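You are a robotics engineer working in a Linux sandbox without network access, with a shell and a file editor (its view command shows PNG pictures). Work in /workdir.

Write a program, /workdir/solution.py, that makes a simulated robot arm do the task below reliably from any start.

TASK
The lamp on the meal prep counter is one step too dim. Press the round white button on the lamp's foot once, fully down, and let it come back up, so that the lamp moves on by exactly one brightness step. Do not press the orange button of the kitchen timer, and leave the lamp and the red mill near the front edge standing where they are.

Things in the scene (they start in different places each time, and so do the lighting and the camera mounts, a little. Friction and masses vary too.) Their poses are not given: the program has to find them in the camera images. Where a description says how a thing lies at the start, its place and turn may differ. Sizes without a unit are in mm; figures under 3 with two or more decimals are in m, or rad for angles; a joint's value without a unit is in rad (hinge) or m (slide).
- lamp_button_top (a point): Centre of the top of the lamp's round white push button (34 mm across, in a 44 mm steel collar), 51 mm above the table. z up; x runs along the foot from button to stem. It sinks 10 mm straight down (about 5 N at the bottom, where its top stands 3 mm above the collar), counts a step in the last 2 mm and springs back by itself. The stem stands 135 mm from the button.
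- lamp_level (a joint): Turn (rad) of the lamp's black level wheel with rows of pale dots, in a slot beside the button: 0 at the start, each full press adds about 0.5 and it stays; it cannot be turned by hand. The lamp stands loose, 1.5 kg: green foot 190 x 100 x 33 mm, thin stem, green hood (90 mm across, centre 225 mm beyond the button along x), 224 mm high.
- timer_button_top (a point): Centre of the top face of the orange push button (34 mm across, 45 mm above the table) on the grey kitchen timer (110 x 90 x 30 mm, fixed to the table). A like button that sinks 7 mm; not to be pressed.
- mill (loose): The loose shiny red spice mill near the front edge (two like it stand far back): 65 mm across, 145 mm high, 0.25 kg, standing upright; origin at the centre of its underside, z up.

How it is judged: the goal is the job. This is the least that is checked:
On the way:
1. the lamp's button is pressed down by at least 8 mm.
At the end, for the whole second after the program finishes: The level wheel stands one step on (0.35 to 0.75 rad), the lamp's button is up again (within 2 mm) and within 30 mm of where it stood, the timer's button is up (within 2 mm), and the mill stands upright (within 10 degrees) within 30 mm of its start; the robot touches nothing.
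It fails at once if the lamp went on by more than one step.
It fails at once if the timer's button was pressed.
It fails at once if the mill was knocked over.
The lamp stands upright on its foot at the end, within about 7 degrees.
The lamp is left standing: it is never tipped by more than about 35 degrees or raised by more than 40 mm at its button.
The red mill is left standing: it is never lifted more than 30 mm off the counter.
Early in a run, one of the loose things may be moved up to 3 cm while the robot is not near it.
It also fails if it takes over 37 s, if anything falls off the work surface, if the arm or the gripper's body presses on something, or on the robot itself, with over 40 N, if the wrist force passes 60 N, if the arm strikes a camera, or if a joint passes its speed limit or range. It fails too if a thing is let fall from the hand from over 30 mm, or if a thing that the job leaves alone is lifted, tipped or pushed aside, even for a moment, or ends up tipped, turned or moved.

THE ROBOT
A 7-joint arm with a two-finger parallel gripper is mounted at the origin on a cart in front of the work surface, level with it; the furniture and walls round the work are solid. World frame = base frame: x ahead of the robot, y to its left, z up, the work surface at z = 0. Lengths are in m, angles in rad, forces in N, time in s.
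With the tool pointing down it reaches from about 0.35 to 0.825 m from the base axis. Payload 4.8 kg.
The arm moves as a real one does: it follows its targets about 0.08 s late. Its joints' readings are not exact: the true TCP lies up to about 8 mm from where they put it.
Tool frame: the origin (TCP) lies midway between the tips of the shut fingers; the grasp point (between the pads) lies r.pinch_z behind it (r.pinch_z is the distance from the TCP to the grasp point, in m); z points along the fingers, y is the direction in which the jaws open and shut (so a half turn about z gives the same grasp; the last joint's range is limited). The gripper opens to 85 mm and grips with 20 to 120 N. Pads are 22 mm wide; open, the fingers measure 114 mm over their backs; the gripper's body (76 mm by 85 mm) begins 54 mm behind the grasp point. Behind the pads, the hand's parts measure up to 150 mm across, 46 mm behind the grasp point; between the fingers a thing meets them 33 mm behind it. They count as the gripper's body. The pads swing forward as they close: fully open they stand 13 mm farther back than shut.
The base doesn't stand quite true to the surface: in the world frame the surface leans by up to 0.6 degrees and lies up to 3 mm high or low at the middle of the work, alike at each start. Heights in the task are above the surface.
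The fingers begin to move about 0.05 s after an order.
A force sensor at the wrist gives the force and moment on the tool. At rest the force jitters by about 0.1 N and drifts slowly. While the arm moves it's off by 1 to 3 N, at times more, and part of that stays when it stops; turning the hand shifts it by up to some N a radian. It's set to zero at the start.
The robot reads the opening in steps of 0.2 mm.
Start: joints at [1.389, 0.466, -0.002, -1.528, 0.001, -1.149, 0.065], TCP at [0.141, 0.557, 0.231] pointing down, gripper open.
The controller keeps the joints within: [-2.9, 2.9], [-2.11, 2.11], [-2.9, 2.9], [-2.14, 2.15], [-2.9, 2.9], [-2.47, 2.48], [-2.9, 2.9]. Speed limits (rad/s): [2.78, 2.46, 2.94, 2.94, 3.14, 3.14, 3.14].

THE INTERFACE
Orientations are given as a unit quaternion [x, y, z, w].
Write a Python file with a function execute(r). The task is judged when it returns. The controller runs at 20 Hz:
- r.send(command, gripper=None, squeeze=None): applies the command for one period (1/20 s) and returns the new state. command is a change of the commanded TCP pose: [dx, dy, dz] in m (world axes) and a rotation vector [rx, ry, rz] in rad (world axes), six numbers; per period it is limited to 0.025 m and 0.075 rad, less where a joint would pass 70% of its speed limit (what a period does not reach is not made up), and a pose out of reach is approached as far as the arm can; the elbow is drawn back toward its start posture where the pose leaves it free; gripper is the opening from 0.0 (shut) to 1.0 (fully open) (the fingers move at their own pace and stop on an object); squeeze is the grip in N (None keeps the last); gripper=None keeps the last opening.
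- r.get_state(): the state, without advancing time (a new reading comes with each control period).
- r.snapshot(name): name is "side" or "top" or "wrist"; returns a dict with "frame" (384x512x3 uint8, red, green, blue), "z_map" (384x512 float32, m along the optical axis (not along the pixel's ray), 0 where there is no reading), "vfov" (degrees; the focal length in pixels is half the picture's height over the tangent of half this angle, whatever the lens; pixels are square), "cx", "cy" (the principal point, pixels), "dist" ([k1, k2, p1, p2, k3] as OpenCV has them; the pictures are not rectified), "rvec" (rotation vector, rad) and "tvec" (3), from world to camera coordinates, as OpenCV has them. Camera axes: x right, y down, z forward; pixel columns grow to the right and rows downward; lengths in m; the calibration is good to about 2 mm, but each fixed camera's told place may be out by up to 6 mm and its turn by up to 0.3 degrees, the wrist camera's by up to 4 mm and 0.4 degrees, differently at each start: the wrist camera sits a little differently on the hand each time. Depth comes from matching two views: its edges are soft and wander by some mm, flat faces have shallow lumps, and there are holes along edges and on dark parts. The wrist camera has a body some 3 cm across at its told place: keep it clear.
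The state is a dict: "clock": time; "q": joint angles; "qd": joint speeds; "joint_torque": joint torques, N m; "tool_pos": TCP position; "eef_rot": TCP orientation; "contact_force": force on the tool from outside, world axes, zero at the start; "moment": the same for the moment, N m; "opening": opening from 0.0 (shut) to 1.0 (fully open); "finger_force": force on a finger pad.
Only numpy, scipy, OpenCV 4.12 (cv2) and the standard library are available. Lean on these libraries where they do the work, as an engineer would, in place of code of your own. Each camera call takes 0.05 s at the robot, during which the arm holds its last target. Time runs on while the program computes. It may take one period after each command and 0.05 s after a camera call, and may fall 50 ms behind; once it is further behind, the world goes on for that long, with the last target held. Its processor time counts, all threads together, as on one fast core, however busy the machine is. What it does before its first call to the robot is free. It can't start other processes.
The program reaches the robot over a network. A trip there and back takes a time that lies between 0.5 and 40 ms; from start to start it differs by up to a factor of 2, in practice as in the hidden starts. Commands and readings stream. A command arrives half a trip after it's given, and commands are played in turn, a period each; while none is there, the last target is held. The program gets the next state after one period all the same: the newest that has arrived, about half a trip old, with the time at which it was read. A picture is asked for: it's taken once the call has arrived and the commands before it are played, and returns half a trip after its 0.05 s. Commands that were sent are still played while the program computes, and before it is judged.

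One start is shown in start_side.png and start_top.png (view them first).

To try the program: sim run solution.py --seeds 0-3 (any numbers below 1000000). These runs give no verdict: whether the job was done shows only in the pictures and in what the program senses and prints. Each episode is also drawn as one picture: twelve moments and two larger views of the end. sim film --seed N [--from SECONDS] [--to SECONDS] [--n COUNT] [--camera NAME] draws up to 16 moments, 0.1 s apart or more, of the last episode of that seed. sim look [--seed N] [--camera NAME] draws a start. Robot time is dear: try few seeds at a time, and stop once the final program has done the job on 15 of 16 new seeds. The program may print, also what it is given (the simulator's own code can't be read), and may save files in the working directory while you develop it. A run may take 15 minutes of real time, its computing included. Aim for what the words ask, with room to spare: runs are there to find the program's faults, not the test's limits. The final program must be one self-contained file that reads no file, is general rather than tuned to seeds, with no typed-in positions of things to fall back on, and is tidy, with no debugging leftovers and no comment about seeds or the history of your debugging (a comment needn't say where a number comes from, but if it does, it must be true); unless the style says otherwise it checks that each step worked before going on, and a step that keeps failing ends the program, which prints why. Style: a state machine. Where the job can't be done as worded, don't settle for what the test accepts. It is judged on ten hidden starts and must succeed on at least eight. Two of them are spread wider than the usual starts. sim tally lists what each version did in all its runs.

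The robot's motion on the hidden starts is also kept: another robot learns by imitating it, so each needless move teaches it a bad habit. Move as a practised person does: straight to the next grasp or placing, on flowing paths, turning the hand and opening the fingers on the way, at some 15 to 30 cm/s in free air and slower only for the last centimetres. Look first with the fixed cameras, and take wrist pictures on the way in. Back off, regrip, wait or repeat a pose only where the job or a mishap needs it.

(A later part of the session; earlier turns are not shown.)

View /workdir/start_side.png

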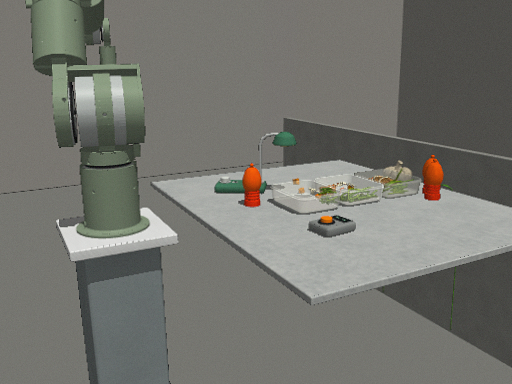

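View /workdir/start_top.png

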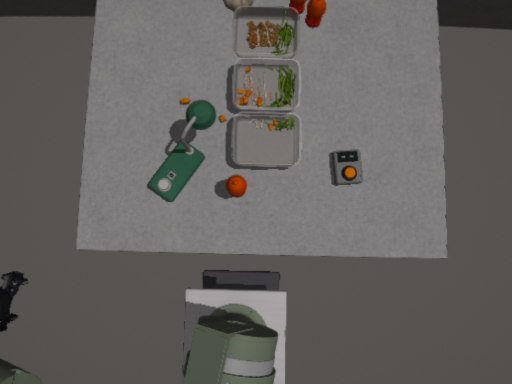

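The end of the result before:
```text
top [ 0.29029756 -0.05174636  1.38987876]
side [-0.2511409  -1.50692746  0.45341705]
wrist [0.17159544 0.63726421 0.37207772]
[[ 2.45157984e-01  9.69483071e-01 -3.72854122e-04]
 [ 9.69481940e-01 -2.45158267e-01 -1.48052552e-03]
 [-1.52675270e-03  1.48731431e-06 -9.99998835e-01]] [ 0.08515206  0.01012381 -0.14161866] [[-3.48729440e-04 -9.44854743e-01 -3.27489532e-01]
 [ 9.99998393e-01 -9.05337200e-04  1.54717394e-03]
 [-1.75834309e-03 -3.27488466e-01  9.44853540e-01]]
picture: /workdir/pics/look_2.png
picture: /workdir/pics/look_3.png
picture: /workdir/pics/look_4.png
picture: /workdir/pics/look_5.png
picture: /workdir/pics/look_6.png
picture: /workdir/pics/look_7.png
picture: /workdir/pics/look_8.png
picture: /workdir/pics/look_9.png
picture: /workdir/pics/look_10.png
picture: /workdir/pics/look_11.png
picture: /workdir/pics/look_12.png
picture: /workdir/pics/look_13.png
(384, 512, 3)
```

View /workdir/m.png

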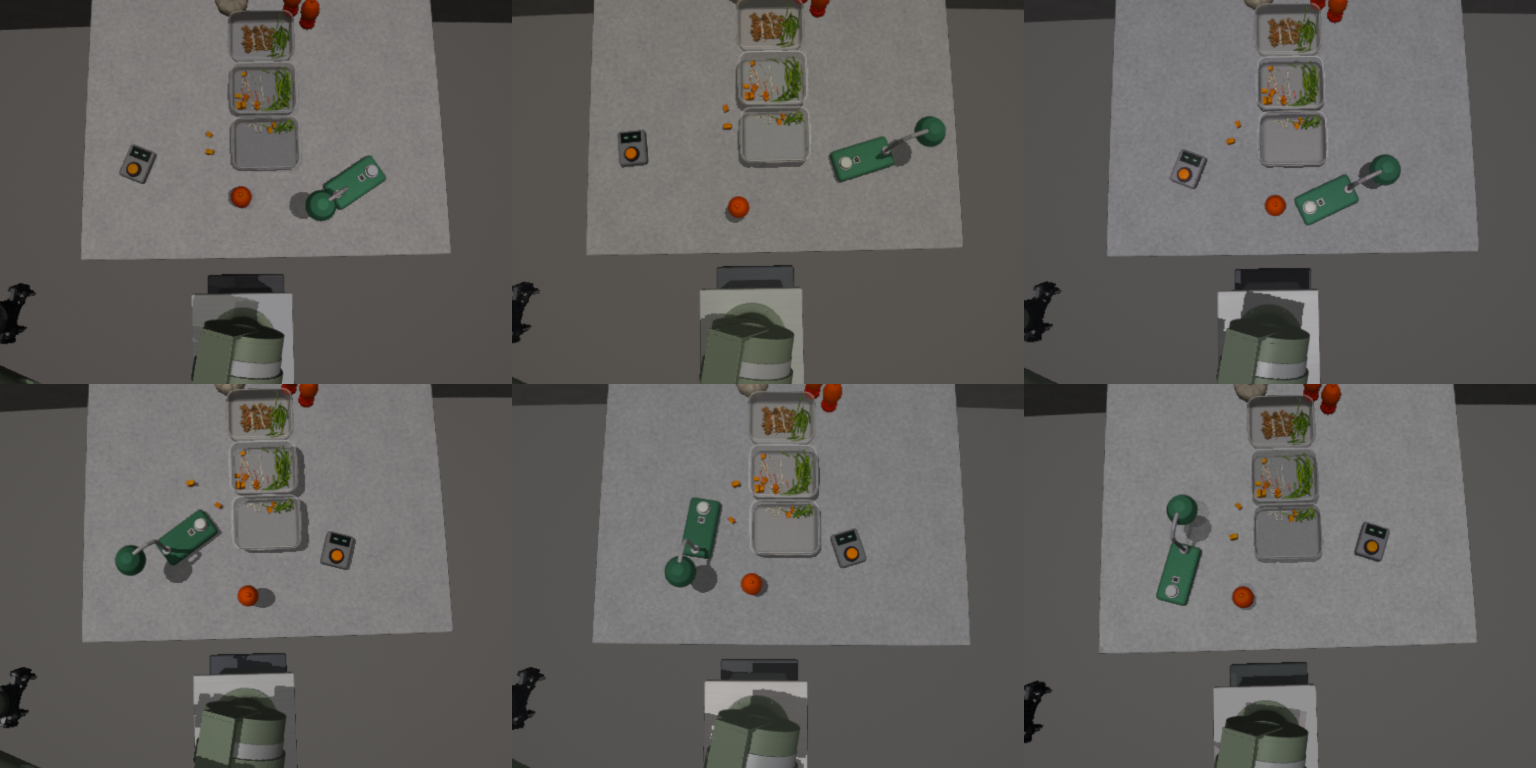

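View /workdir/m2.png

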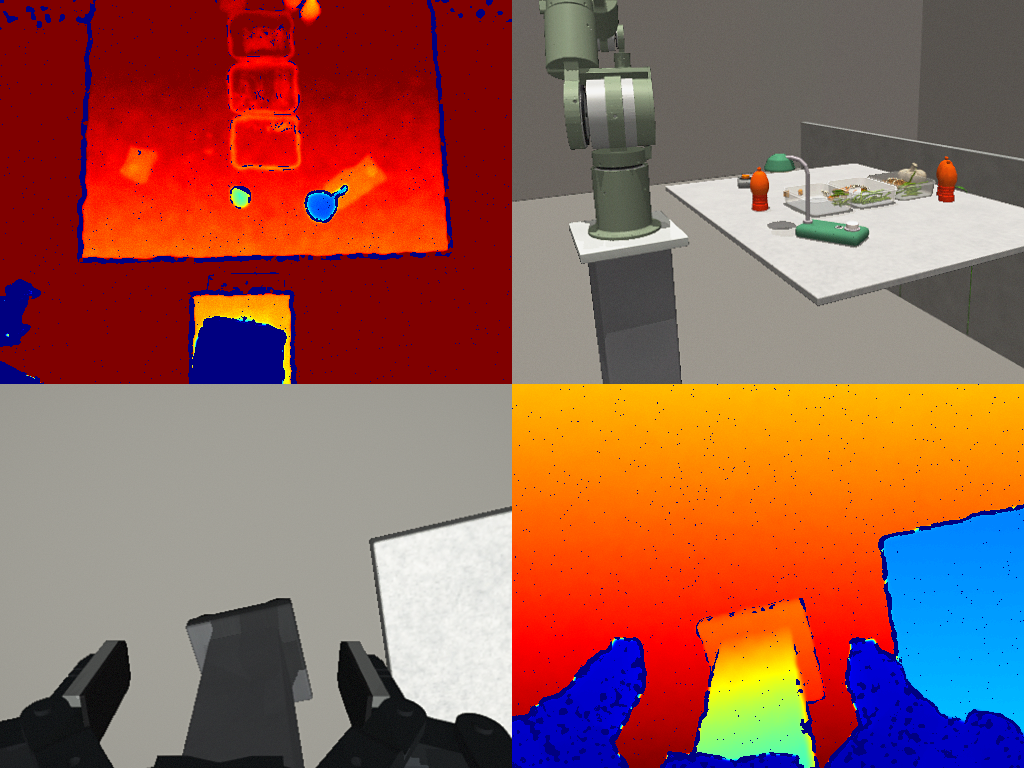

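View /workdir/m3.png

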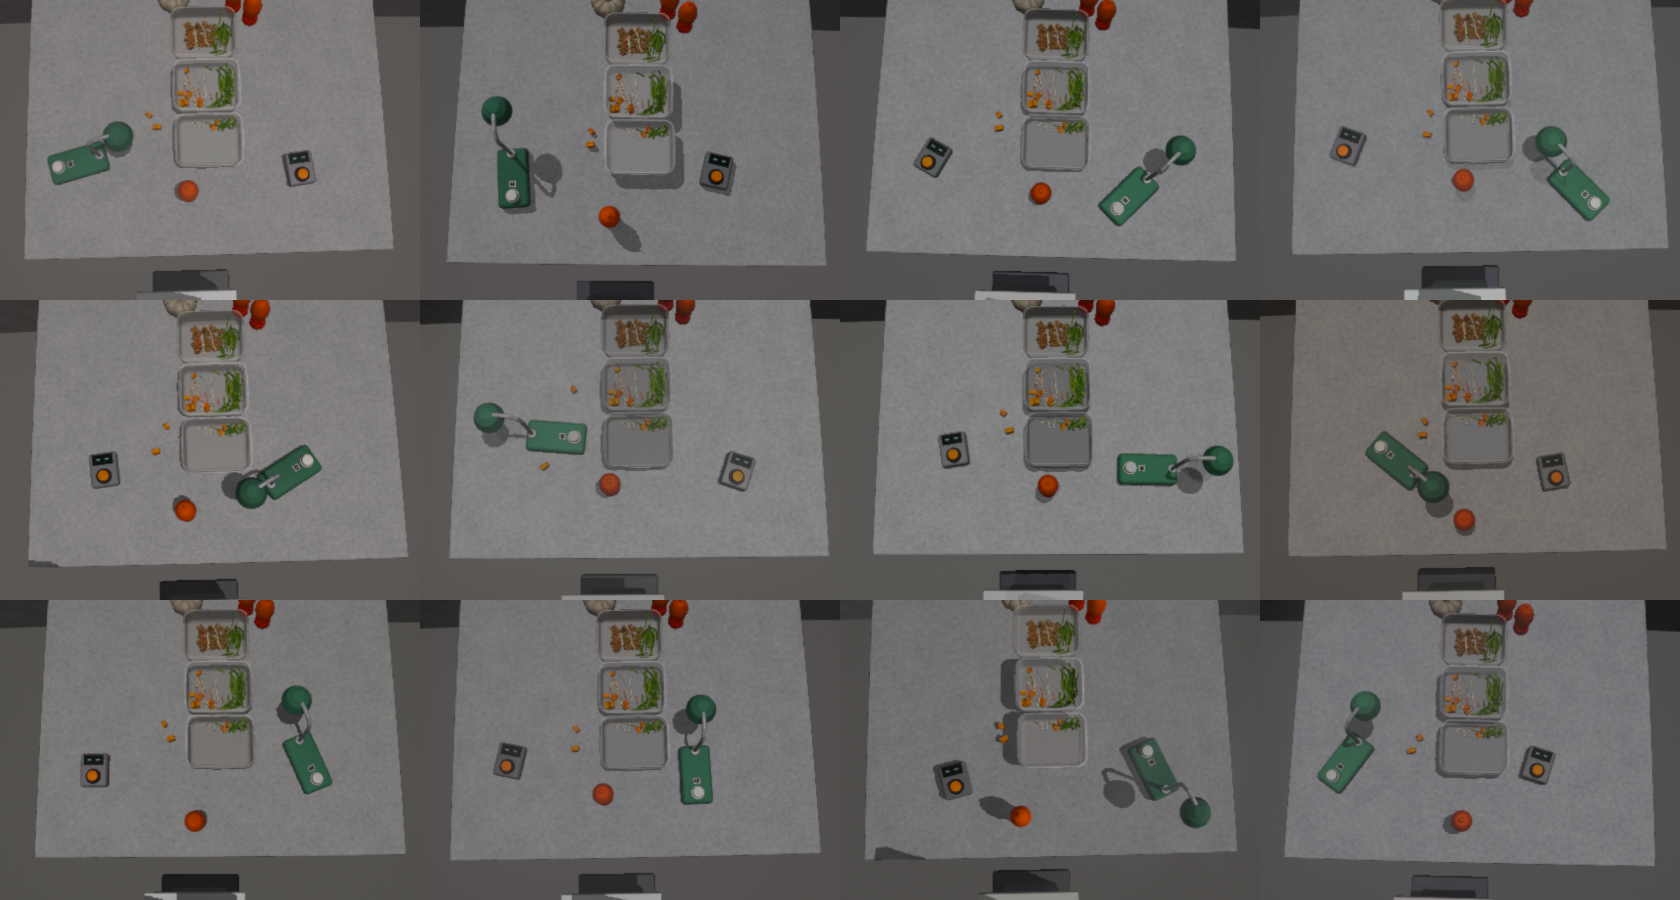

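```bash
cd /workdir; cat > solution.py <<'E'
"""Press the lamp's button once, fully down, with the tips of the shut fingers.

A state machine: SURVEY -> APPROACH -> AIM -> DESCEND -> PRESS -> RELEASE -> DONE.
Units are m, rad, N and s; positions are in the world frame.
"""
from enum import Enum, auto
from itertools import product

import cv2
import numpy as np
from scipy.spatial.transform import Rotation

PERIOD = 0.05
UP = np.array([0.0, 0.0, 1.0])

# The lamp.
BUTTON_HEIGHT = 0.051
BUTTON_RADIUS = 0.017
BUTTON_TRAVEL = 0.010
COLLAR_RADIUS = 0.022
FOOT_HEIGHT = 0.033
LAMP_HEIGHT = 0.224
# Stem, neck and hood as upright columns: distance from the button, radius.
LAMP_COLUMNS = ((0.135, 0.010), (0.170, 0.015), (0.225, 0.045))

# The shut hand as upright columns: tool x, tool y, radius, lower end above the TCP.
HAND_COLUMNS = np.array([
    (0.0, 0.0, 0.020, 0.0),       # fingertips
    (0.0, 0.025, 0.022, 0.030),   # fingers
    (0.0, -0.025, 0.022, 0.030),
    (0.0, 0.050, 0.025, 0.055),   # knuckles
    (0.0, -0.050, 0.025, 0.055),
    (0.0, 0.0, 0.045, 0.070),     # body
    (0.085, 0.010, 0.025, 0.120),  # camera
    (0.0, 0.0, 0.065, 0.160),     # wrist
])

# Motion.
CLEARANCE = 0.055        # enough even if a thing is shifted 3 cm after the survey
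MIN_REACH = 0.38
MAX_WRIST_TURN = 2.3     # of the hand against the arm's plane
CRUISE_SPEED = 0.28
AIM_SPEED = 0.15
TOUCH_SPEED = 0.010
ACCELERATION = 0.7
TURN_RATE = 1.0
AIM_HEIGHT = 0.10        # above the button, where the wrist picture is taken
TOUCH_HEIGHT = 0.012     # above the button, where the slow stroke begins
LEAVE_HEIGHT = 0.07
BOTTOM_FORCE = 10.0


class State(Enum):
    SURVEY = auto()
    APPROACH = auto()
    AIM = auto()
    DESCEND = auto()
    PRESS = auto()
    RELEASE = auto()
    DONE = auto()
    FAILED = auto()


def wrap(angle):
    return (angle + np.pi) % (2 * np.pi) - np.pi


def smoothstep(u):
    u = np.clip(u, 0.0, 1.0)
    return u * u * (3 - 2 * u)


def arc_lengths(points):
    return np.r_[0.0, np.cumsum(np.linalg.norm(np.diff(points, axis=0), axis=1))]


# ---------------------------------------------------------------- perception

class View:
    """One colour and depth picture with its camera model."""

    def __init__(self, shot):
        self.rgb, self.depth = shot["frame"], shot["z_map"]
        focal = self.rgb.shape[0] / 2 / np.tan(np.radians(shot["vfov"]) / 2)
        self.matrix = np.array([[focal, 0, shot["cx"]], [0, focal, shot["cy"]], [0, 0, 1]])
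        self.dist = np.asarray(shot["dist"], float)
        self.rot = Rotation.from_rotvec(shot["rvec"]).as_matrix()
        self.origin = -self.rot.T @ np.asarray(shot["tvec"], float)

    def points(self, mask):
        """World points of the masked pixels that have a depth reading."""
        rows, cols = np.nonzero(mask & (self.depth > 0))
        if not len(rows):
            return np.empty((0, 3))
        pixels = np.c_[cols, rows].astype(float)[:, None]
        rays = np.c_[cv2.undistortPoints(pixels, self.matrix, self.dist)[:, 0], np.ones(len(rows))]
        return self.origin + (rays * self.depth[rows, cols, None]) @ self.rot

    def plan_view(self, centre, half_cells, cell):
        """Colour and height on a level grid about centre; columns run along x, rows along y."""
        corner = centre - half_cells * cell * np.array([1, 1, 0])
        to_camera = self.rot @ np.c_[[cell, 0, 0], [0, cell, 0], corner - self.origin]
        size = 2 * half_cells + 1
        maps = cv2.initUndistortRectifyMap(self.matrix, self.dist, np.linalg.inv(to_camera),
                                           np.eye(3), (size, size), cv2.CV_32FC1)
        depth = cv2.remap(self.depth, *maps, cv2.INTER_NEAREST)
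        rows, cols = np.ogrid[:size, :size]
        grid_depth = to_camera[2, 0] * cols + to_camera[2, 1] * rows + to_camera[2, 2]
        height = self.origin[2] + (centre[2] - self.origin[2]) * depth / grid_depth
        return cv2.remap(self.rgb, *maps, cv2.INTER_LINEAR), np.where(depth > 0, height, np.nan)


def lamp_green(rgb):
    return cv2.inRange(cv2.cvtColor(rgb, cv2.COLOR_RGB2HSV), (58, 50, 15), (95, 255, 255)) > 0


def find_button(view, guess, search, cell):
    """Centre of the top of a pale disc ringed by green within search of guess, or None."""
    outer = COLLAR_RADIUS + 0.009
    rim = int(np.ceil(outer / cell))
    half_cells = int(search / cell) + rim
    radius = np.hypot(*np.mgrid[-rim:rim + 1, -rim:rim + 1]) * cell
    disc = radius <= BUTTON_RADIUS
    ring = (radius > COLLAR_RADIUS + 0.003) & (radius <= outer)

    def mean_over(image, shape):
        kernel = np.float32(shape / shape.sum())
        return cv2.matchTemplate(np.float32(image), kernel, cv2.TM_CCORR)

    rgb, height = view.plan_view(guess, half_cells, cell)
    green = lamp_green(rgb)
    ringed = (mean_over(green, ring) > 0.55) & (mean_over(green, disc) < 0.15)
    paleness = mean_over(rgb.min(axis=2), disc) * ringed
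    if not ringed.any():
        return None
    row, col = np.unravel_index(paleness.argmax(), paleness.shape)
    patch = height[row:row + 2 * rim + 1, col:col + 2 * rim + 1]
    top = patch[(radius < 0.6 * BUTTON_RADIUS) & np.isfinite(patch)]
    if not len(top):
        return None
    return np.r_[guess[:2] + (np.array([col, row]) + rim - half_cells) * cell, np.median(top)]


def find_lamp(view):
    """The button's top and the level unit vector from it to the stem, or None."""
    count, labels, stats, _ = cv2.connectedComponentsWithStats(np.uint8(lamp_green(view.rgb)))
    for label in 1 + np.argsort(-stats[1:count, cv2.CC_STAT_AREA])[:4]:
        points = view.points(labels == label)
        foot = points[np.abs(points[:, 2] - FOOT_HEIGHT) < 0.025, :2]
        if len(foot) < 200:
            continue
        centre, (a, b), angle = cv2.minAreaRect(np.float32(foot))
        if not (0.07 < min(a, b) < 0.14 and 0.12 < max(a, b) < 0.25):
            continue
        button = find_button(view, np.r_[centre, BUTTON_HEIGHT], 0.09, 0.0015)
        if button is None:
            continue
        heading = np.radians(angle if a > b else angle + 90)
        axis = np.array([np.cos(heading), np.sin(heading)])
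        along = axis @ (centre - button[:2])
        if abs(along) > 0.025:
            return np.r_[button[:2], BUTTON_HEIGHT], axis * np.sign(along)
    return None


def find_obstacles(view, button, axis):
    """The lamp and all else that stands tall on the counter, as columns: x, y, radius, top."""
    cell = 0.015
    sample = np.zeros(view.depth.shape, bool)
    sample[::2, ::2] = True
    points = view.points(sample)
    front_edge = 0.28
    points = points[(points[:, 2] > BUTTON_HEIGHT + 0.03) & (points[:, 2] < LAMP_HEIGHT + 0.02)
                    & (points[:, 0] > front_edge) & (np.hypot(points[:, 0], points[:, 1]) < 0.9)]
    cells, index = np.unique(np.round(points[:, :2] / cell), axis=0, return_inverse=True)
    tops = np.zeros(len(cells))
    np.maximum.at(tops, index.ravel(), points[:, 2])
    seen = np.c_[cells * cell, np.full(len(cells), cell / 2), tops]
    lamp = [(*(button[:2] + distance * axis), radius, LAMP_HEIGHT)
            for distance, radius in LAMP_COLUMNS]
    return np.vstack([seen, lamp])


# ------------------------------------------------------------------ planning

def clearances(points, yaws, obstacles):
    """Gap between the hand and the nearest obstacle at each TCP position and yaw."""
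    x, y, radius, lower_end = HAND_COLUMNS.T
    centres = (points[:, :1] + 1j * points[:, 1:2]) + np.exp(1j * yaws)[:, None] * (x - 1j * y)
    beside = (np.abs(centres[..., None] - (obstacles[:, 0] + 1j * obstacles[:, 1]))
              - radius[:, None] - obstacles[:, 2])
    above = (points[:, 2:] + lower_end)[..., None] - obstacles[:, 3]
    # Things shift sideways but do not grow, so a gap above counts for more.
    return np.maximum(beside, 1.5 * above).min(axis=(1, 2))


def choose_yaw(button, yaw, obstacles):
    """The yaw nearest the present one that leaves the hand room at the bottom of the press."""
    yaws = np.arctan2(button[1], button[0]) + np.linspace(-MAX_WRIST_TURN, MAX_WRIST_TURN, 93)
    yaws = np.r_[yaws, np.clip(yaw, yaws[0], yaws[-1])]
    gaps = clearances(np.tile(button - BUTTON_TRAVEL * UP, (len(yaws), 1)), yaws, obstacles)
    roomy = yaws[gaps >= min(CLEARANCE, gaps.max() - 0.001)]
    return roomy[np.abs(roomy - yaw).argmin()]


def bezier(controls, count):
    u = np.linspace(0, 1, count)[:, None]
    return np.hstack([(1 - u) ** 4, 4 * u * (1 - u) ** 3, 6 * (u * (1 - u)) ** 2,
                      4 * u ** 3 * (1 - u), u ** 4]) @ np.array(controls)


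def plan_approach(start, start_yaw, button, obstacles):
    """Rows of x, y, z, yaw along the shortest clear arc that comes down over the button."""
    end_yaw = choose_yaw(button, start_yaw, obstacles)
    end = button + TOUCH_HEIGHT * UP
    outward = (start + end) * (1, 1, 0)
    outward /= np.linalg.norm(outward)

    def arc(shape, count):
        lead, rise, bulge, crest = shape
        shoulder = start + lead * (end - start) * (1, 1, 0) + rise * UP + bulge * outward
        points = bezier([start, shoulder, end + crest * UP, end + 0.7 * crest * UP, end], count)
        along = arc_lengths(points)
        turned = smoothstep(along / max(along[-1] - AIM_HEIGHT, along[-1] / 2))
        return np.c_[points, start_yaw + (end_yaw - start_yaw) * turned], along[-1]

    shapes = product((0.2, 0.5), (0.0, 0.05, 0.1, 0.16, 0.24), (0.0, 0.1, 0.2, 0.3),
                     (0.17, 0.22, 0.27, 0.33))
    arcs = sorted(((*arc(shape, 40), shape) for shape in shapes), key=lambda item: item[1])
    wanted = min(CLEARANCE, clearances(end[None], np.array([end_yaw]), obstacles)[0]) - 0.003
    best, best_gap = None, 0.0
    for path, _, shape in arcs:
        reach = np.hypot(path[:, 0], path[:, 1])
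        if reach.min() < min(MIN_REACH, reach[0] - 0.01, reach[-1] - 0.01):
            continue
        gap = clearances(path[:, :3], path[:, 3], obstacles).min()
        if gap > best_gap:
            best, best_gap = shape, gap
        if gap >= wanted:
            break
    print("DBG", best, best_gap, wanted, np.degrees(end_yaw - start_yaw), len(obstacles))
    return None if best is None else arc(best, 300)[0]


def pace(path, first_speed, top_speed, last_speed):
    """Resample a path of x, y, z, yaw to one pose per period, within the speed limits."""
    along = arc_lengths(path[:, :3])
    steps = np.diff(along)
    heading = np.gradient(path[:, :3], along, axis=0)
    bend = np.linalg.norm(np.gradient(heading, along, axis=0), axis=1)
    twist = np.abs(np.gradient(path[:, 3], along))
    limit = np.minimum(np.sqrt(1.5 * ACCELERATION / (bend + 1e-9)), TURN_RATE / (twist + 1e-9))
    limit = np.minimum(limit, top_speed)
    limit[[0, -1]] = first_speed, last_speed
    speed = np.sqrt((limit ** 2 + 2 * ACCELERATION * np.abs(along[:, None] - along)).min(axis=1))
    times = np.r_[0.0, np.cumsum(2 * steps / (speed[1:] + speed[:-1]))]
    ticks = np.linspace(0, times[-1], int(np.ceil(times[-1] / PERIOD)) + 1)[1:]
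    return np.column_stack([np.interp(ticks, times, column) for column in path.T])


# ------------------------------------------------------------- state machine

class ButtonPresser:
    def __init__(self, robot):
        self.robot = robot
        self.reading = robot.get_state()
        tool_x = Rotation.from_quat(self.reading["eef_rot"]).apply([1, 0, 0])
        self.pose = np.r_[self.reading["tool_pos"], np.arctan2(tool_x[1], tool_x[0])]

    def step_to(self, pose):
        change = pose - self.pose
        self.reading = self.robot.send([*change[:3], 0.0, 0.0, change[3]], gripper=0.0)
        self.pose = pose

    def run(self):
        view = View(self.robot.snapshot("top"))
        self.button, axis = find_lamp(view)
        obstacles = find_obstacles(view, self.button, axis)
        path = plan_approach(self.pose[:3], self.pose[3], self.button, obstacles)
        split = np.nonzero(path[:, 2] > self.button[2] + AIM_HEIGHT)[0][-1]
        for pose in pace(path[:split + 1], 0, CRUISE_SPEED, AIM_SPEED):
            self.step_to(pose)
        view = View(self.robot.snapshot("wrist"))
        seen = find_button(view, self.button, 0.05, 0.001)
        seen = find_button(view, seen, 0.008, 0.0005)
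        print("DBG", self.button, axis, (seen - self.button) * 1e3)
        rest = path[split:].copy()
        along = arc_lengths(rest[:, :3])
        rest[:, :3] += smoothstep(along / along[-1])[:, None] * (seen - self.button)
        for pose in pace(rest, AIM_SPEED, AIM_SPEED, TOUCH_SPEED):
            self.step_to(pose)
        while self.reading["contact_force"][2] < BOTTOM_FORCE and self.pose[2] > seen[2] - 0.022:
            self.step_to(self.pose - (0, 0, TOUCH_SPEED * PERIOD, 0))
        print("DBG bottom", (self.reading["tool_pos"] - seen) * 1e3)
        for pose in pace(np.linspace(self.pose, self.pose + (0, 0, 0.11, 0), 50), 0, AIM_SPEED, 0):
            self.step_to(pose)
        for _ in range(8):
            self.step_to(self.pose)
        print("DBG static", (find_button(View(self.robot.snapshot("wrist")), seen, 0.02, 0.0005) - seen) * 1e3)


def execute(r):
    ButtonPresser(r).run()
E
cat > tail.py <<'E'

_execute=execute
def execute(r):
    import pickle
    class W:
        pinch_z=r.pinch_z
        log=[];shots=[]
        def get_state(s): return r.get_state()
        def send(s,c,**k):
            st=r.send(c,**k); s.log.append((np.array(c),st)); return st
        def snapshot(s,n):
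            x=r.snapshot(n); s.shots.append((n,len(s.log),x)); return x
    w=W(); s0=r.get_state()
    try: _execute(w)
    finally:
        f='data/r_%d.pkl'%int(w.shots[0][2]['frame'].sum()); print(f)
        pickle.dump((s0,w.log,w.shots),open(f,'wb'))
E
cat > off.py <<'E'
import pickle,glob,time
from solution import *
for f in sorted(glob.glob('data/g_*')):
    d=pickle.load(open(f,'rb'));t=time.time();v=View(d['top']);b,a=find_lamp(v);o=find_obstacles(v,b,a);t1=time.time()
    p=plan_approach(d['s']['tool_pos'],1.323,b,o);print(b,a,p[:,2].max(),arc_lengths(p[:,:3])[-1],np.linalg.norm(p[0,:3]-p[-1,:3]),t1-t,time.time()-t1)
    P=v.points(v.depth>0);q=P[abs(P[:,2])<.012];print(np.histogram(q[:,0],np.arange(0,.4,.02))[0], find_lamp(View(d['side'])))
E
python3 off.py
```

```text
DBG (0.2, 0.0, 0.2, 0.33) 0.052676563347781015 0.052 0.0 49
[ 0.52699922 -0.42150461  0.051     ] [-0.53679706  0.84371139] 0.29701314339789936 1.2323554749134764 1.0651919828360474 0.013213872909545898 0.012194633483886719
[  26   48  126  210  523  615  603  114    0    0    0    0    0 1135
 2258 2263 2245 2237 2154] (array([ 0.50572838, -0.45460468,  0.051     ]), array([-0.52316693,  0.85223023]))
DBG (0.2, 0.0, 0.1, 0.17) 0.060000000000000005 0.052 0.0 50
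[ 0.53076619 -0.29602874  0.051     ] [ 0.29051938 -0.95686911] 0.23060000480714304 1.0223047085701937 0.9527576408696868 0.010065555572509766 0.008579254150390625
[  37  101  183  347  545  634  638   86    0    0    0    0    9 1531
 2315 2331 2315 2296 2195] None
DBG (0.5, 0.0, 0.2, 0.17) 0.041850125722561374 0.040611383456929516 0.0 57
[ 0.40858051 -0.14104467  0.051     ] [ 0.42209395 -0.90655209] 0.23060034641624644 0.8600603590701368 0.7661643978326383 0.00996708869934082 0.008591413497924805
[  31   58  163  293  546  623  610   20    1    0    0    0    0 1053
 2286 2266 2269 2267 2151] None
DBG (0.5, 0.1, 0.0, 0.27) 0.05635375331959814 0.052 0.0 53
[0.63400702 0.12832634 0.051     ] [-0.56590863  0.82446796] 0.30071849371944565 0.8253160455394443 0.6745628612883217 0.008553028106689453 0.013533353805541992
[  35   63  129  252  433  582  610  255    0    0    0    0    0  549
 2243 2217 2213 2184 2095] None
DBG (0.5, 0.0, 0.1, 0.27) 0.05206355499293851 0.049063554992938505 46.934657253933395 67
[0.69601046 0.17192282 0.051     ] [-0.98548001  0.16979149] 0.2656983309342842 0.8330212046182733 0.6961025605633713 0.009938716888427734 0.013042688369750977
[  39   65  144  197  388  512  632  260    1    0    0    0    0  630
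 2154 2070 2164 1962 2112] None
DBG (0.2, 0.0, 0.0, 0.17) 0.05629494004678496 0.052 24.93782153367322 61
[0.4461271  0.27861097 0.051     ] [ 0.95764118 -0.28796419] 0.23059967028465658 0.510865816446838 0.4458381715494281 0.008792400360107422 0.008097410202026367
[  39  122  243  457  630  651  570    1    1    0    0    0    4 1679
 2380 2365 2340 2334 2319] None
```

```bash
cd /workdir; cat solution.py tail.py > t.py; time sim run t.py --seeds 2-3; ls pics
```

```text
seed 2: ran (8.68 s)
  peaks (forces smoothed over 0.04 s; joint_speed as a share of its limit): {'wrist_N': 30.85, 'joint_speed': 0.19}
  printed:
    DBG (0.5, 0.1, 0.0, 0.27) 0.05635897758728998 0.052 0.0 53
    DBG [0.63400702 0.12832634 0.051     ] [-0.56590863  0.82446796] [ -6.5        -11.5          1.97196696]
    DBG bottom [ 0.38603666  0.38250567 -8.03517421]
    DBG static [-6.5        -1.5        -0.22660525]
    data/r_58134345.pkl
seed 3: ran (9.05 s)
  peaks (forces smoothed over 0.04 s; joint_speed as a share of its limit): {'wrist_N': 40.49, 'joint_speed': 0.25}
  printed:
    DBG (0.5, 0.0, 0.2, 0.17) 0.041849945929162205 0.040611383456929516 0.0 57
    DBG [ 0.40858051 -0.14104467  0.051     ] [ 0.42209395 -0.90655209] [-3.          4.5         2.47681319]
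    DBG bottom [  0.27543046   0.41583041 -11.36051043]
    DBG static [ 0.5         1.         -0.08815327]
    data/r_57678429.pkl
seed 2 drawn, picture: /workdir/pics/film_8_2.png
seed 3 drawn, picture: /workdir/pics/film_8_3.png
2 run
film_8_2.png
film_8_3.png
look_1.png
look_10.png
look_11.png
look_12.png
look_13.png
look_2.png
look_3.png
look_4.png
look_5.png
look_6.png
look_7.png
look_8.png
look_9.png

real	0m16.184s
user	0m0.018s
sys	0m0.021s
```

```bash
cd /workdir; cat > an.py <<'E'
import pickle,sys
from solution import *
np.set_printoptions(precision=2,suppress=True,linewidth=160)
rows=[]
for f in sys.argv[1:]:
    s0,log,shots=pickle.load(open(f,'rb'))
    c=s0['tool_pos']+np.cumsum([l[0][:3] for l in log],axis=0)
    print(f,[(n,i) for n,i,_ in shots])
    for i,(l,s) in enumerate(log):
        if i>=shots[1][1]-3 and i<len(log)-20: print(i,'%.3f'%s['clock'],c[i]*1e3,(s['tool_pos']-c[i])*1e3,'%.2f'%(s['tool_pos'][2]*1e3),s['contact_force'],'%.3f'%s['opening'])
    b,a=find_lamp(View(shots[0][2]))
    row=[]
    for n,i,s in shots[1:3]:
        row+= [s['frame']]
    row+=[View(shots[1][2]).plan_view(b,192,.0003)[0][:384,:384]]
    row+=[View(shots[0][2]).plan_view(b,192,.0003)[0][:384,:384]]
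    rows.append(np.hstack(row))
cv2.imwrite('m.png',np.vstack(rows)[...,::-1])
E
python3 an.py data/r_58134345.pkl data/r_57678429.pkl
```

View /workdir/m.png

View /workdir/pics/film_8_2.png

```text
data/r_58134345.pkl [('top', 0), ('wrist', 58), ('wrist', 143)]
55 2.867 [629.89 131.9  170.86] [-2.11  1.68 31.27] 202.13 [-0.    0.5   0.64] 0.000
56 2.917 [631.05 130.9  160.99] [-0.12  0.42 28.62] 189.60 [-0.26  0.79 -0.01] 0.000
57 2.967 [631.8  130.24 152.76] [ 0.21 -0.61 24.48] 177.24 [ 0.8  -1.01  0.71] 0.000
58 3.092 [632.22 129.54 145.44] [-1.95 -1.9   9.38] 154.82 [-0.31 -0.04 -1.41] 0.000
59 3.142 [632.32 128.55 138.14] [-1.46 -0.51 13.36] 151.50 [-0.68 -0.81  0.22] 0.000
60 3.192 [632.14 127.31 130.88] [ 1.5   1.6  17.73] 148.61 [ 0.05 -0.24  0.8 ] 0.000
61 3.242 [631.75 125.91 123.66] [ 3.8   3.39 20.71] 144.36 [ 0.72 -0.82  0.48] 0.000
62 3.292 [631.2  124.4  116.46] [ 4.55  4.4  21.75] 138.22 [ 0.84 -0.67  0.07] 0.000
63 3.342 [630.56 122.86 109.28] [ 4.21  4.62 21.16] 130.45 [ 1.49 -0.39  1.61] 0.000
64 3.392 [629.86 121.36 102.1 ] [ 3.33  4.27 19.66] 121.76 [-0.19 -0.29  1.11] 0.000
65 3.442 [629.17 119.96  94.9 ] [ 2.43  3.68 18.08] 112.98 [-0.48  0.49  0.93] 0.000
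66 3.492 [628.54 118.73  87.66] [ 1.79  3.03 16.89] 104.56 [-0.77  0.1   0.19] 0.000
67 3.542 [628.02 117.76  80.41] [ 1.39  2.36 16.21] 96.62 [1.74 0.57 0.21] 0.000
68 3.592 [627.7  117.17  74.08] [ 1.1   1.6  14.98] 89.05 [ 0.18 -0.38  0.55] 0.000
69 3.642 [627.56 116.91  69.41] [ 0.68  0.84 12.37] 81.78 [-0.21 -1.5   0.79] 0.000
70 3.692 [627.52 116.84  66.7 ] [-0.04  0.24  8.36] 75.05 [-0.18 -1.05  0.45] 0.000
71 3.742 [627.51 116.83  64.97] [-0.91 -0.08  4.43] 69.40 [-0.03 -0.91 -0.53] 0.000
72 3.792 [627.51 116.83  64.47] [-1.51 -0.14  0.85] 65.33 [-0.52  0.1  -0.3 ] 0.000
73 3.842 [627.51 116.83  63.97] [-1.65 -0.01 -0.97] 63.01 [-0.49  0.04  0.17] 0.000
74 3.892 [627.51 116.83  63.47] [-1.31  0.19 -1.15] 62.32 [-0.13  0.17 -0.  ] 0.000
75 3.942 [627.51 116.83  62.97] [-0.78  0.35 -0.76] 62.21 [0.37 0.23 0.3 ] 0.000
76 3.992 [627.51 116.83  62.47] [-0.41  0.42 -0.45] 62.03 [0.24 0.16 0.09] 0.000
77 4.042 [627.51 116.83  61.97] [-0.29  0.43 -0.25] 61.72 [ 0.53 -0.28 -0.03] 0.000
78 4.092 [627.51 116.83  61.47] [-0.33  0.41 -0.15] 61.33 [ 0.35 -0.34  0.1 ] 0.000
79 4.142 [627.51 116.83  60.97] [-0.42  0.37 -0.06] 60.91 [-0.16 -0.17  0.27] 0.000
80 4.192 [627.51 116.83  60.47] [-0.47  0.34  0.04] 60.52 [-0.1  -0.05  0.42] 0.000
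81 4.242 [627.51 116.83  59.97] [-0.45  0.33  0.19] 60.16 [ 0.02 -0.21  0.27] 0.000
82 4.292 [627.51 116.83  59.47] [-0.39  0.33  0.37] 59.84 [0.22 0.03 0.22] 0.000
83 4.342 [627.51 116.83  58.97] [-0.29  0.33  0.57] 59.54 [ 0.34 -0.12  0.28] 0.000
84 4.392 [627.51 116.83  58.47] [-0.19  0.35  0.78] 59.25 [-0.03 -0.23  0.26] 0.000
85 4.442 [627.51 116.83  57.97] [-0.09  0.36  0.99] 58.96 [ 0.3  -0.05  0.29] 0.000
86 4.492 [627.51 116.83  57.47] [-0.    0.38  1.2 ] 58.67 [0.05 0.25 0.52] 0.000
87 4.542 [627.51 116.83  56.97] [0.08 0.41 1.41] 58.38 [ 0.   -0.06  0.4 ] 0.000
88 4.592 [627.51 116.83  56.47] [0.17 0.43 1.63] 58.10 [0.23 0.07 0.47] 0.000
89 4.642 [627.51 116.83  55.97] [0.27 0.46 1.85] 57.83 [ 0.27 -0.06  0.67] 0.000
90 4.692 [627.51 116.83  55.47] [0.37 0.48 2.09] 57.56 [ 0.22 -0.16  0.67] 0.000
91 4.742 [627.51 116.83  54.97] [0.47 0.51 2.33] 57.30 [ 0.37 -0.14  0.48] 0.000
92 4.792 [627.51 116.83  54.47] [0.58 0.54 2.57] 57.04 [0.44 0.15 0.23] 0.000
93 4.842 [627.51 116.83  53.97] [0.69 0.56 2.82] 56.79 [0.37 0.32 0.23] 0.000
94 4.892 [627.51 116.83  53.47] [0.8  0.59 3.07] 56.54 [ 0.33 -0.3   0.31] 0.000
95 4.942 [627.51 116.83  52.97] [0.91 0.62 3.33] 56.30 [ 0.28 -0.14  0.16] 0.000
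96 4.992 [627.51 116.83  52.47] [1.03 0.65 3.59] 56.06 [ 0.04 -0.19 -0.1 ] 0.000
97 5.042 [627.51 116.83  51.97] [1.15 0.68 3.85] 55.82 [-0.13 -0.04 -0.02] 0.000
98 5.092 [627.51 116.83  51.47] [1.27 0.71 4.12] 55.59 [ 0.29 -0.18 -0.15] 0.000
99 5.142 [627.51 116.83  50.97] [1.35 0.73 4.4 ] 55.37 [-0.87 -0.41  1.27] 0.000
100 5.192 [627.51 116.83  50.47] [1.34 0.72 4.48] 54.96 [-0.52 -0.15  1.11] 0.000
101 5.242 [627.51 116.83  49.97] [1.32 0.72 4.31] 54.28 [-0.21  0.1   1.48] 0.000
102 5.292 [627.51 116.83  49.47] [1.28 0.71 3.91] 53.38 [0.56 0.56 1.5 ] 0.000
103 5.342 [627.51 116.83  48.97] [1.22 0.7  3.38] 52.35 [1.68 0.58 1.99] -0.000
104 5.392 [627.51 116.83  48.47] [1.06 0.66 2.81] 51.28 [1.55 1.1  2.14] -0.000
105 5.442 [627.51 116.83  47.97] [0.88 0.61 2.29] 50.27 [2.2  0.87 3.38] 0.000
106 5.492 [627.51 116.83  47.47] [0.68 0.53 1.89] 49.36 [2.15 0.54 3.36] 0.000
107 5.542 [627.51 116.83  46.97] [0.5  0.45 1.62] 48.59 [1.9  0.43 3.78] 0.000
108 5.592 [627.51 116.83  46.47] [0.38 0.4  1.5 ] 47.97 [2.13 0.84 3.87] 0.000
109 5.642 [627.51 116.83  45.97] [0.33 0.38 1.5 ] 47.47 [2.57 0.61 3.92] 0.000
110 5.692 [627.51 116.83  45.47] [0.33 0.38 1.58] 47.05 [2.74 0.35 3.96] 0.000
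111 5.742 [627.51 116.83  44.97] [0.34 0.39 1.7 ] 46.67 [ 2.66 -0.03  4.36] 0.000
112 5.792 [627.51 116.83  44.47] [0.34 0.39 1.8 ] 46.27 [2.4  0.21 4.28] 0.000
113 5.842 [627.51 116.83  43.97] [0.34 0.39 1.86] 45.83 [2.22 0.01 4.9 ] 0.000
114 5.892 [627.51 116.83  43.47] [0.34 0.39 1.88] 45.36 [ 2.52 -0.41  4.86] 0.000
115 5.942 [627.51 116.83  42.97] [0.39 0.38 1.96] 44.94 [ 0.29  0.47 17.39] 0.000
116 5.992 [627.51 116.83  44.37] [0.46 0.36 0.34] 44.71 [-2.35  1.7  27.91] 0.000
117 6.042 [627.51 116.83  46.55] [ 0.5   0.36 -1.89] 44.66 [-4.1   1.33 30.03] 0.000
118 6.092 [627.51 116.83  50.85] [ 0.54  0.37 -6.22] 44.63 [-5.89  0.91 31.36] 0.000
119 6.142 [627.51 116.83  56.92] [  0.45   0.36 -12.09] 44.83 [-2.5   1.33 22.03] 0.000
120 6.192 [627.51 116.83  64.3 ] [ -0.7    0.17 -18.23] 46.07 [ 3.92 -0.32  2.75] 0.000
121 6.242 [627.51 116.83  71.78] [ -3.19  -0.39 -22.68] 49.10 [ 2.13 -0.77  1.38] 0.000
122 6.292 [627.51 116.83  79.27] [ -5.9   -0.97 -25.15] 54.12 [ 1.49 -0.28 -0.24] 0.000
data/r_57678429.pkl [('top', 0), ('wrist', 60), ('wrist', 151)]
57 2.958 [ 408.58 -108.27  164.86] [-5.5  16.19 14.67] 179.53 [ 0.48 -1.15 -0.78] 0.000
58 3.008 [ 408.73 -115.74  158.14] [-5.39 11.69 14.98] 173.12 [-1.25 -1.08 -0.02] 0.000
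59 3.058 [ 408.79 -121.3   151.95] [-4.97  7.49 14.37] 166.32 [-1.17 -2.28 -0.27] 0.000
60 3.175 [ 408.75 -125.66  145.94] [-4.5  -0.32  7.09] 153.03 [-0.92  0.16 -1.34] 0.000
61 3.225 [ 408.59 -129.31  139.47] [-2.98  2.15 10.45] 149.92 [-0.82 -0.62 -0.09] 0.000
62 3.275 [ 408.32 -132.19  132.63] [ 1.15  3.42 14.24] 146.87 [ 0.47  0.61 -0.26] 0.000
63 3.325 [ 407.97 -134.32  125.52] [ 4.85  3.53 17.22] 142.74 [ 0.87 -0.74  1.22] 0.000
64 3.375 [ 407.58 -135.76  118.24] [ 6.52  2.81 18.79] 137.03 [-0.08 -0.37  0.06] 0.000
65 3.425 [ 407.17 -136.61  110.87] [ 6.7   1.68 19.22] 130.09 [-0.97  0.12  0.77] 0.000
66 3.475 [ 406.76 -137.02  103.46] [ 6.16  0.59 18.95] 122.42 [-0.19  0.2   0.76] 0.000
67 3.525 [ 406.39 -137.11   96.04] [ 5.48 -0.21 18.41] 114.45 [-0.46  0.34 -0.28] 0.000
68 3.575 [ 406.07 -137.01   88.62] [ 4.94 -0.67 17.85] 106.47 [-1.17  0.43  0.43] 0.000
69 3.625 [ 405.82 -136.82   81.2 ] [ 4.59 -0.84 17.43] 98.63 [ 0.02 -0.77 -0.2 ] 0.000
70 3.675 [ 405.67 -136.66   74.7 ] [ 4.36 -0.75 16.28] 90.97 [-0.3  -0.03  0.01] 0.000
71 3.725 [ 405.6  -136.57   69.93] [ 3.99 -0.45 13.72] 83.64 [0.41 0.28 0.24] 0.000
72 3.775 [ 405.58 -136.55   66.92] [ 3.27 -0.05 10.1 ] 77.02 [ 0.7  -0.04  0.09] 0.000
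73 3.825 [ 405.58 -136.54   65.48] [2.15 0.34 6.06] 71.53 [ 0.73  0.3  -0.87] 0.000
74 3.875 [ 405.58 -136.54   64.98] [0.92 0.55 2.63] 67.60 [-0.43  0.35 -1.01] 0.000
75 3.925 [ 405.58 -136.54   64.48] [0.05 0.52 0.94] 65.42 [ 0.22  0.41 -0.22] 0.000
76 3.975 [ 405.58 -136.54   63.98] [-0.06  0.29  0.76] 64.74 [-0.13 -0.2  -0.17] 0.000
77 4.025 [ 405.58 -136.54   63.48] [0.32 0.04 1.23] 64.71 [ 0.19 -0.14 -0.25] 0.000
78 4.075 [ 405.58 -136.54   62.98] [ 0.65 -0.12  1.67] 64.65 [-0.21 -0.2  -0.12] 0.000
79 4.125 [ 405.58 -136.54   62.48] [ 0.89 -0.02  1.99] 64.47 [ 0.04 -0.06  0.01] 0.000
80 4.175 [ 405.58 -136.54   61.98] [1.05 0.19 2.25] 64.23 [ 0.15  0.09 -0.18] 0.000
81 4.225 [ 405.58 -136.54   61.48] [1.17 0.38 2.5 ] 63.97 [ 0.24  0.09 -0.03] 0.000
82 4.275 [ 405.58 -136.54   60.98] [1.28 0.47 2.78] 63.76 [ 0.18  0.02 -0.  ] 0.000
83 4.325 [ 405.58 -136.54   60.48] [1.42 0.47 3.1 ] 63.57 [-0.05 -0.13 -0.26] 0.000
84 4.375 [ 405.58 -136.54   59.98] [1.57 0.42 3.4 ] 63.38 [-0.12 -0.22  0.02] 0.000
85 4.425 [ 405.58 -136.54   59.48] [1.62 0.36 3.51] 62.99 [-0.2  -0.02  0.09] 0.000
86 4.475 [ 405.58 -136.54   58.98] [1.52 0.33 3.39] 62.37 [-0.25  0.16  0.31] 0.000
87 4.525 [ 405.58 -136.54   58.48] [1.29 0.34 3.07] 61.55 [-0.28  0.16  0.19] 0.000
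88 4.575 [ 405.58 -136.54   57.98] [0.97 0.36 2.62] 60.60 [-0.24  0.07  0.12] 0.000
89 4.625 [ 405.58 -136.54   57.48] [0.63 0.38 2.15] 59.63 [-0.46  0.12  0.1 ] 0.000
90 4.675 [ 405.58 -136.54   56.98] [0.32 0.4  1.73] 58.71 [-0.01  0.14 -0.13] 0.000
91 4.725 [ 405.58 -136.54   56.48] [0.1  0.41 1.43] 57.90 [-0.12  0.28 -0.35] 0.000
92 4.775 [ 405.58 -136.54   55.98] [-0.03  0.42  1.25] 57.23 [-0.38 -0.   -0.34] 0.000
93 4.825 [ 405.58 -136.54   55.48] [-0.07  0.42  1.2 ] 56.68 [-0.23  0.35 -0.25] 0.000
94 4.875 [ 405.58 -136.54   54.98] [-0.03  0.41  1.25] 56.23 [-0.05  0.49 -0.24] 0.000
95 4.925 [ 405.58 -136.54   54.48] [0.04 0.41 1.35] 55.83 [-0.01  0.11 -0.39] 0.000
96 4.975 [ 405.58 -136.54   53.98] [0.13 0.41 1.47] 55.45 [-0.35  0.11 -0.2 ] 0.000
97 5.025 [ 405.58 -136.54   53.48] [0.21 0.41 1.58] 55.05 [ 0.11 -0.05 -0.34] 0.000
98 5.075 [ 405.58 -136.54   52.98] [0.26 0.41 1.64] 54.62 [ 0.37 -0.35 -0.14] 0.000
99 5.125 [ 405.58 -136.54   52.48] [0.28 0.41 1.67] 54.15 [ 0.22 -0.18 -0.13] 0.000
100 5.175 [ 405.58 -136.54   51.98] [0.27 0.42 1.66] 53.64 [ 0.01 -0.3  -0.22] 0.000
101 5.225 [ 405.58 -136.54   51.48] [0.23 0.42 1.62] 53.10 [-0.04 -0.58 -0.25] 0.000
102 5.275 [ 405.58 -136.54   50.98] [0.21 0.42 1.57] 52.55 [0.32 0.22 0.58] 0.000
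103 5.325 [ 405.58 -136.54   50.48] [0.21 0.42 1.53] 52.01 [0.46 0.13 1.1 ] 0.000
104 5.375 [ 405.58 -136.54   49.98] [0.22 0.42 1.51] 51.48 [0.5  0.27 1.25] 0.000
105 5.425 [ 405.58 -136.54   49.48] [0.22 0.42 1.49] 50.97 [0.34 0.36 1.52] 0.000
106 5.475 [ 405.58 -136.54   48.98] [0.22 0.42 1.49] 50.46 [0.42 0.43 1.31] 0.000
107 5.525 [ 405.58 -136.54   48.48] [0.22 0.42 1.49] 49.97 [0.53 0.37 1.52] 0.000
108 5.575 [ 405.58 -136.54   47.98] [0.22 0.42 1.5 ] 49.48 [0.74 0.35 1.95] 0.000
109 5.625 [ 405.58 -136.54   47.48] [0.22 0.42 1.52] 48.99 [0.73 0.39 2.02] 0.000
110 5.675 [ 405.58 -136.54   46.98] [0.22 0.42 1.53] 48.51 [0.7  0.48 2.42] 0.000
111 5.725 [ 405.58 -136.54   46.48] [0.22 0.42 1.54] 48.02 [0.55 0.6  3.21] 0.000
112 5.775 [ 405.58 -136.54   45.98] [0.23 0.43 1.55] 47.52 [0.93 0.46 2.96] 0.000
113 5.825 [ 405.58 -136.54   45.48] [0.23 0.43 1.55] 47.02 [0.95 0.67 2.96] 0.000
114 5.875 [ 405.58 -136.54   44.98] [0.23 0.43 1.54] 46.52 [0.6  1.1  3.12] 0.000
115 5.925 [ 405.58 -136.54   44.48] [0.23 0.43 1.54] 46.01 [0.42 1.13 3.19] 0.000
116 5.975 [ 405.58 -136.54   43.98] [0.23 0.43 1.53] 45.51 [1.07 1.08 3.45] 0.000
117 6.025 [ 405.58 -136.54   43.48] [0.23 0.43 1.52] 45.00 [0.69 0.87 3.47] 0.000
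118 6.075 [ 405.58 -136.54   42.98] [0.23 0.43 1.52] 44.50 [0.98 0.91 3.83] 0.000
119 6.125 [ 405.58 -136.54   42.48] [0.23 0.43 1.52] 43.99 [1.07 0.86 3.77] 0.000
120 6.175 [ 405.58 -136.54   41.98] [0.23 0.43 1.52] 43.49 [0.94 0.91 4.18] 0.000
121 6.225 [ 405.58 -136.54   41.48] [0.23 0.43 1.52] 42.99 [0.79 1.27 4.23] 0.000
122 6.275 [ 405.58 -136.54   40.98] [0.24 0.43 1.53] 42.50 [1.04 2.08 8.6 ] 0.000
123 6.325 [ 405.58 -136.54   40.48] [0.28 0.42 1.64] 42.12 [-0.37  3.92 26.64] 0.000
124 6.375 [ 405.58 -136.54   41.88] [ 0.29  0.39 -0.03] 41.85 [-0.87  6.15 38.95] 0.000
125 6.425 [ 405.58 -136.54   44.05] [ 0.28  0.38 -2.24] 41.81 [-0.41  6.26 40.82] 0.000
126 6.475 [ 405.58 -136.54   48.36] [ 0.28  0.39 -6.52] 41.83 [-0.68  6.02 39.99] 0.000
127 6.525 [ 405.58 -136.54   54.43] [  0.01   0.61 -12.06] 42.37 [ 8.49 -5.08 14.42] 0.000
128 6.575 [ 405.58 -136.54   61.81] [ -2.47   1.82 -17.57] 44.24 [ 3.23 -1.5   3.33] 0.000
129 6.625 [ 405.58 -136.54   69.29] [ -6.06   3.05 -21.19] 48.10 [2.3  1.05 1.77] 0.000
130 6.675 [ 405.58 -136.54   76.77] [ -9.05   3.3  -22.79] 53.98 [-0.44  1.36 -1.  ] 0.000
```

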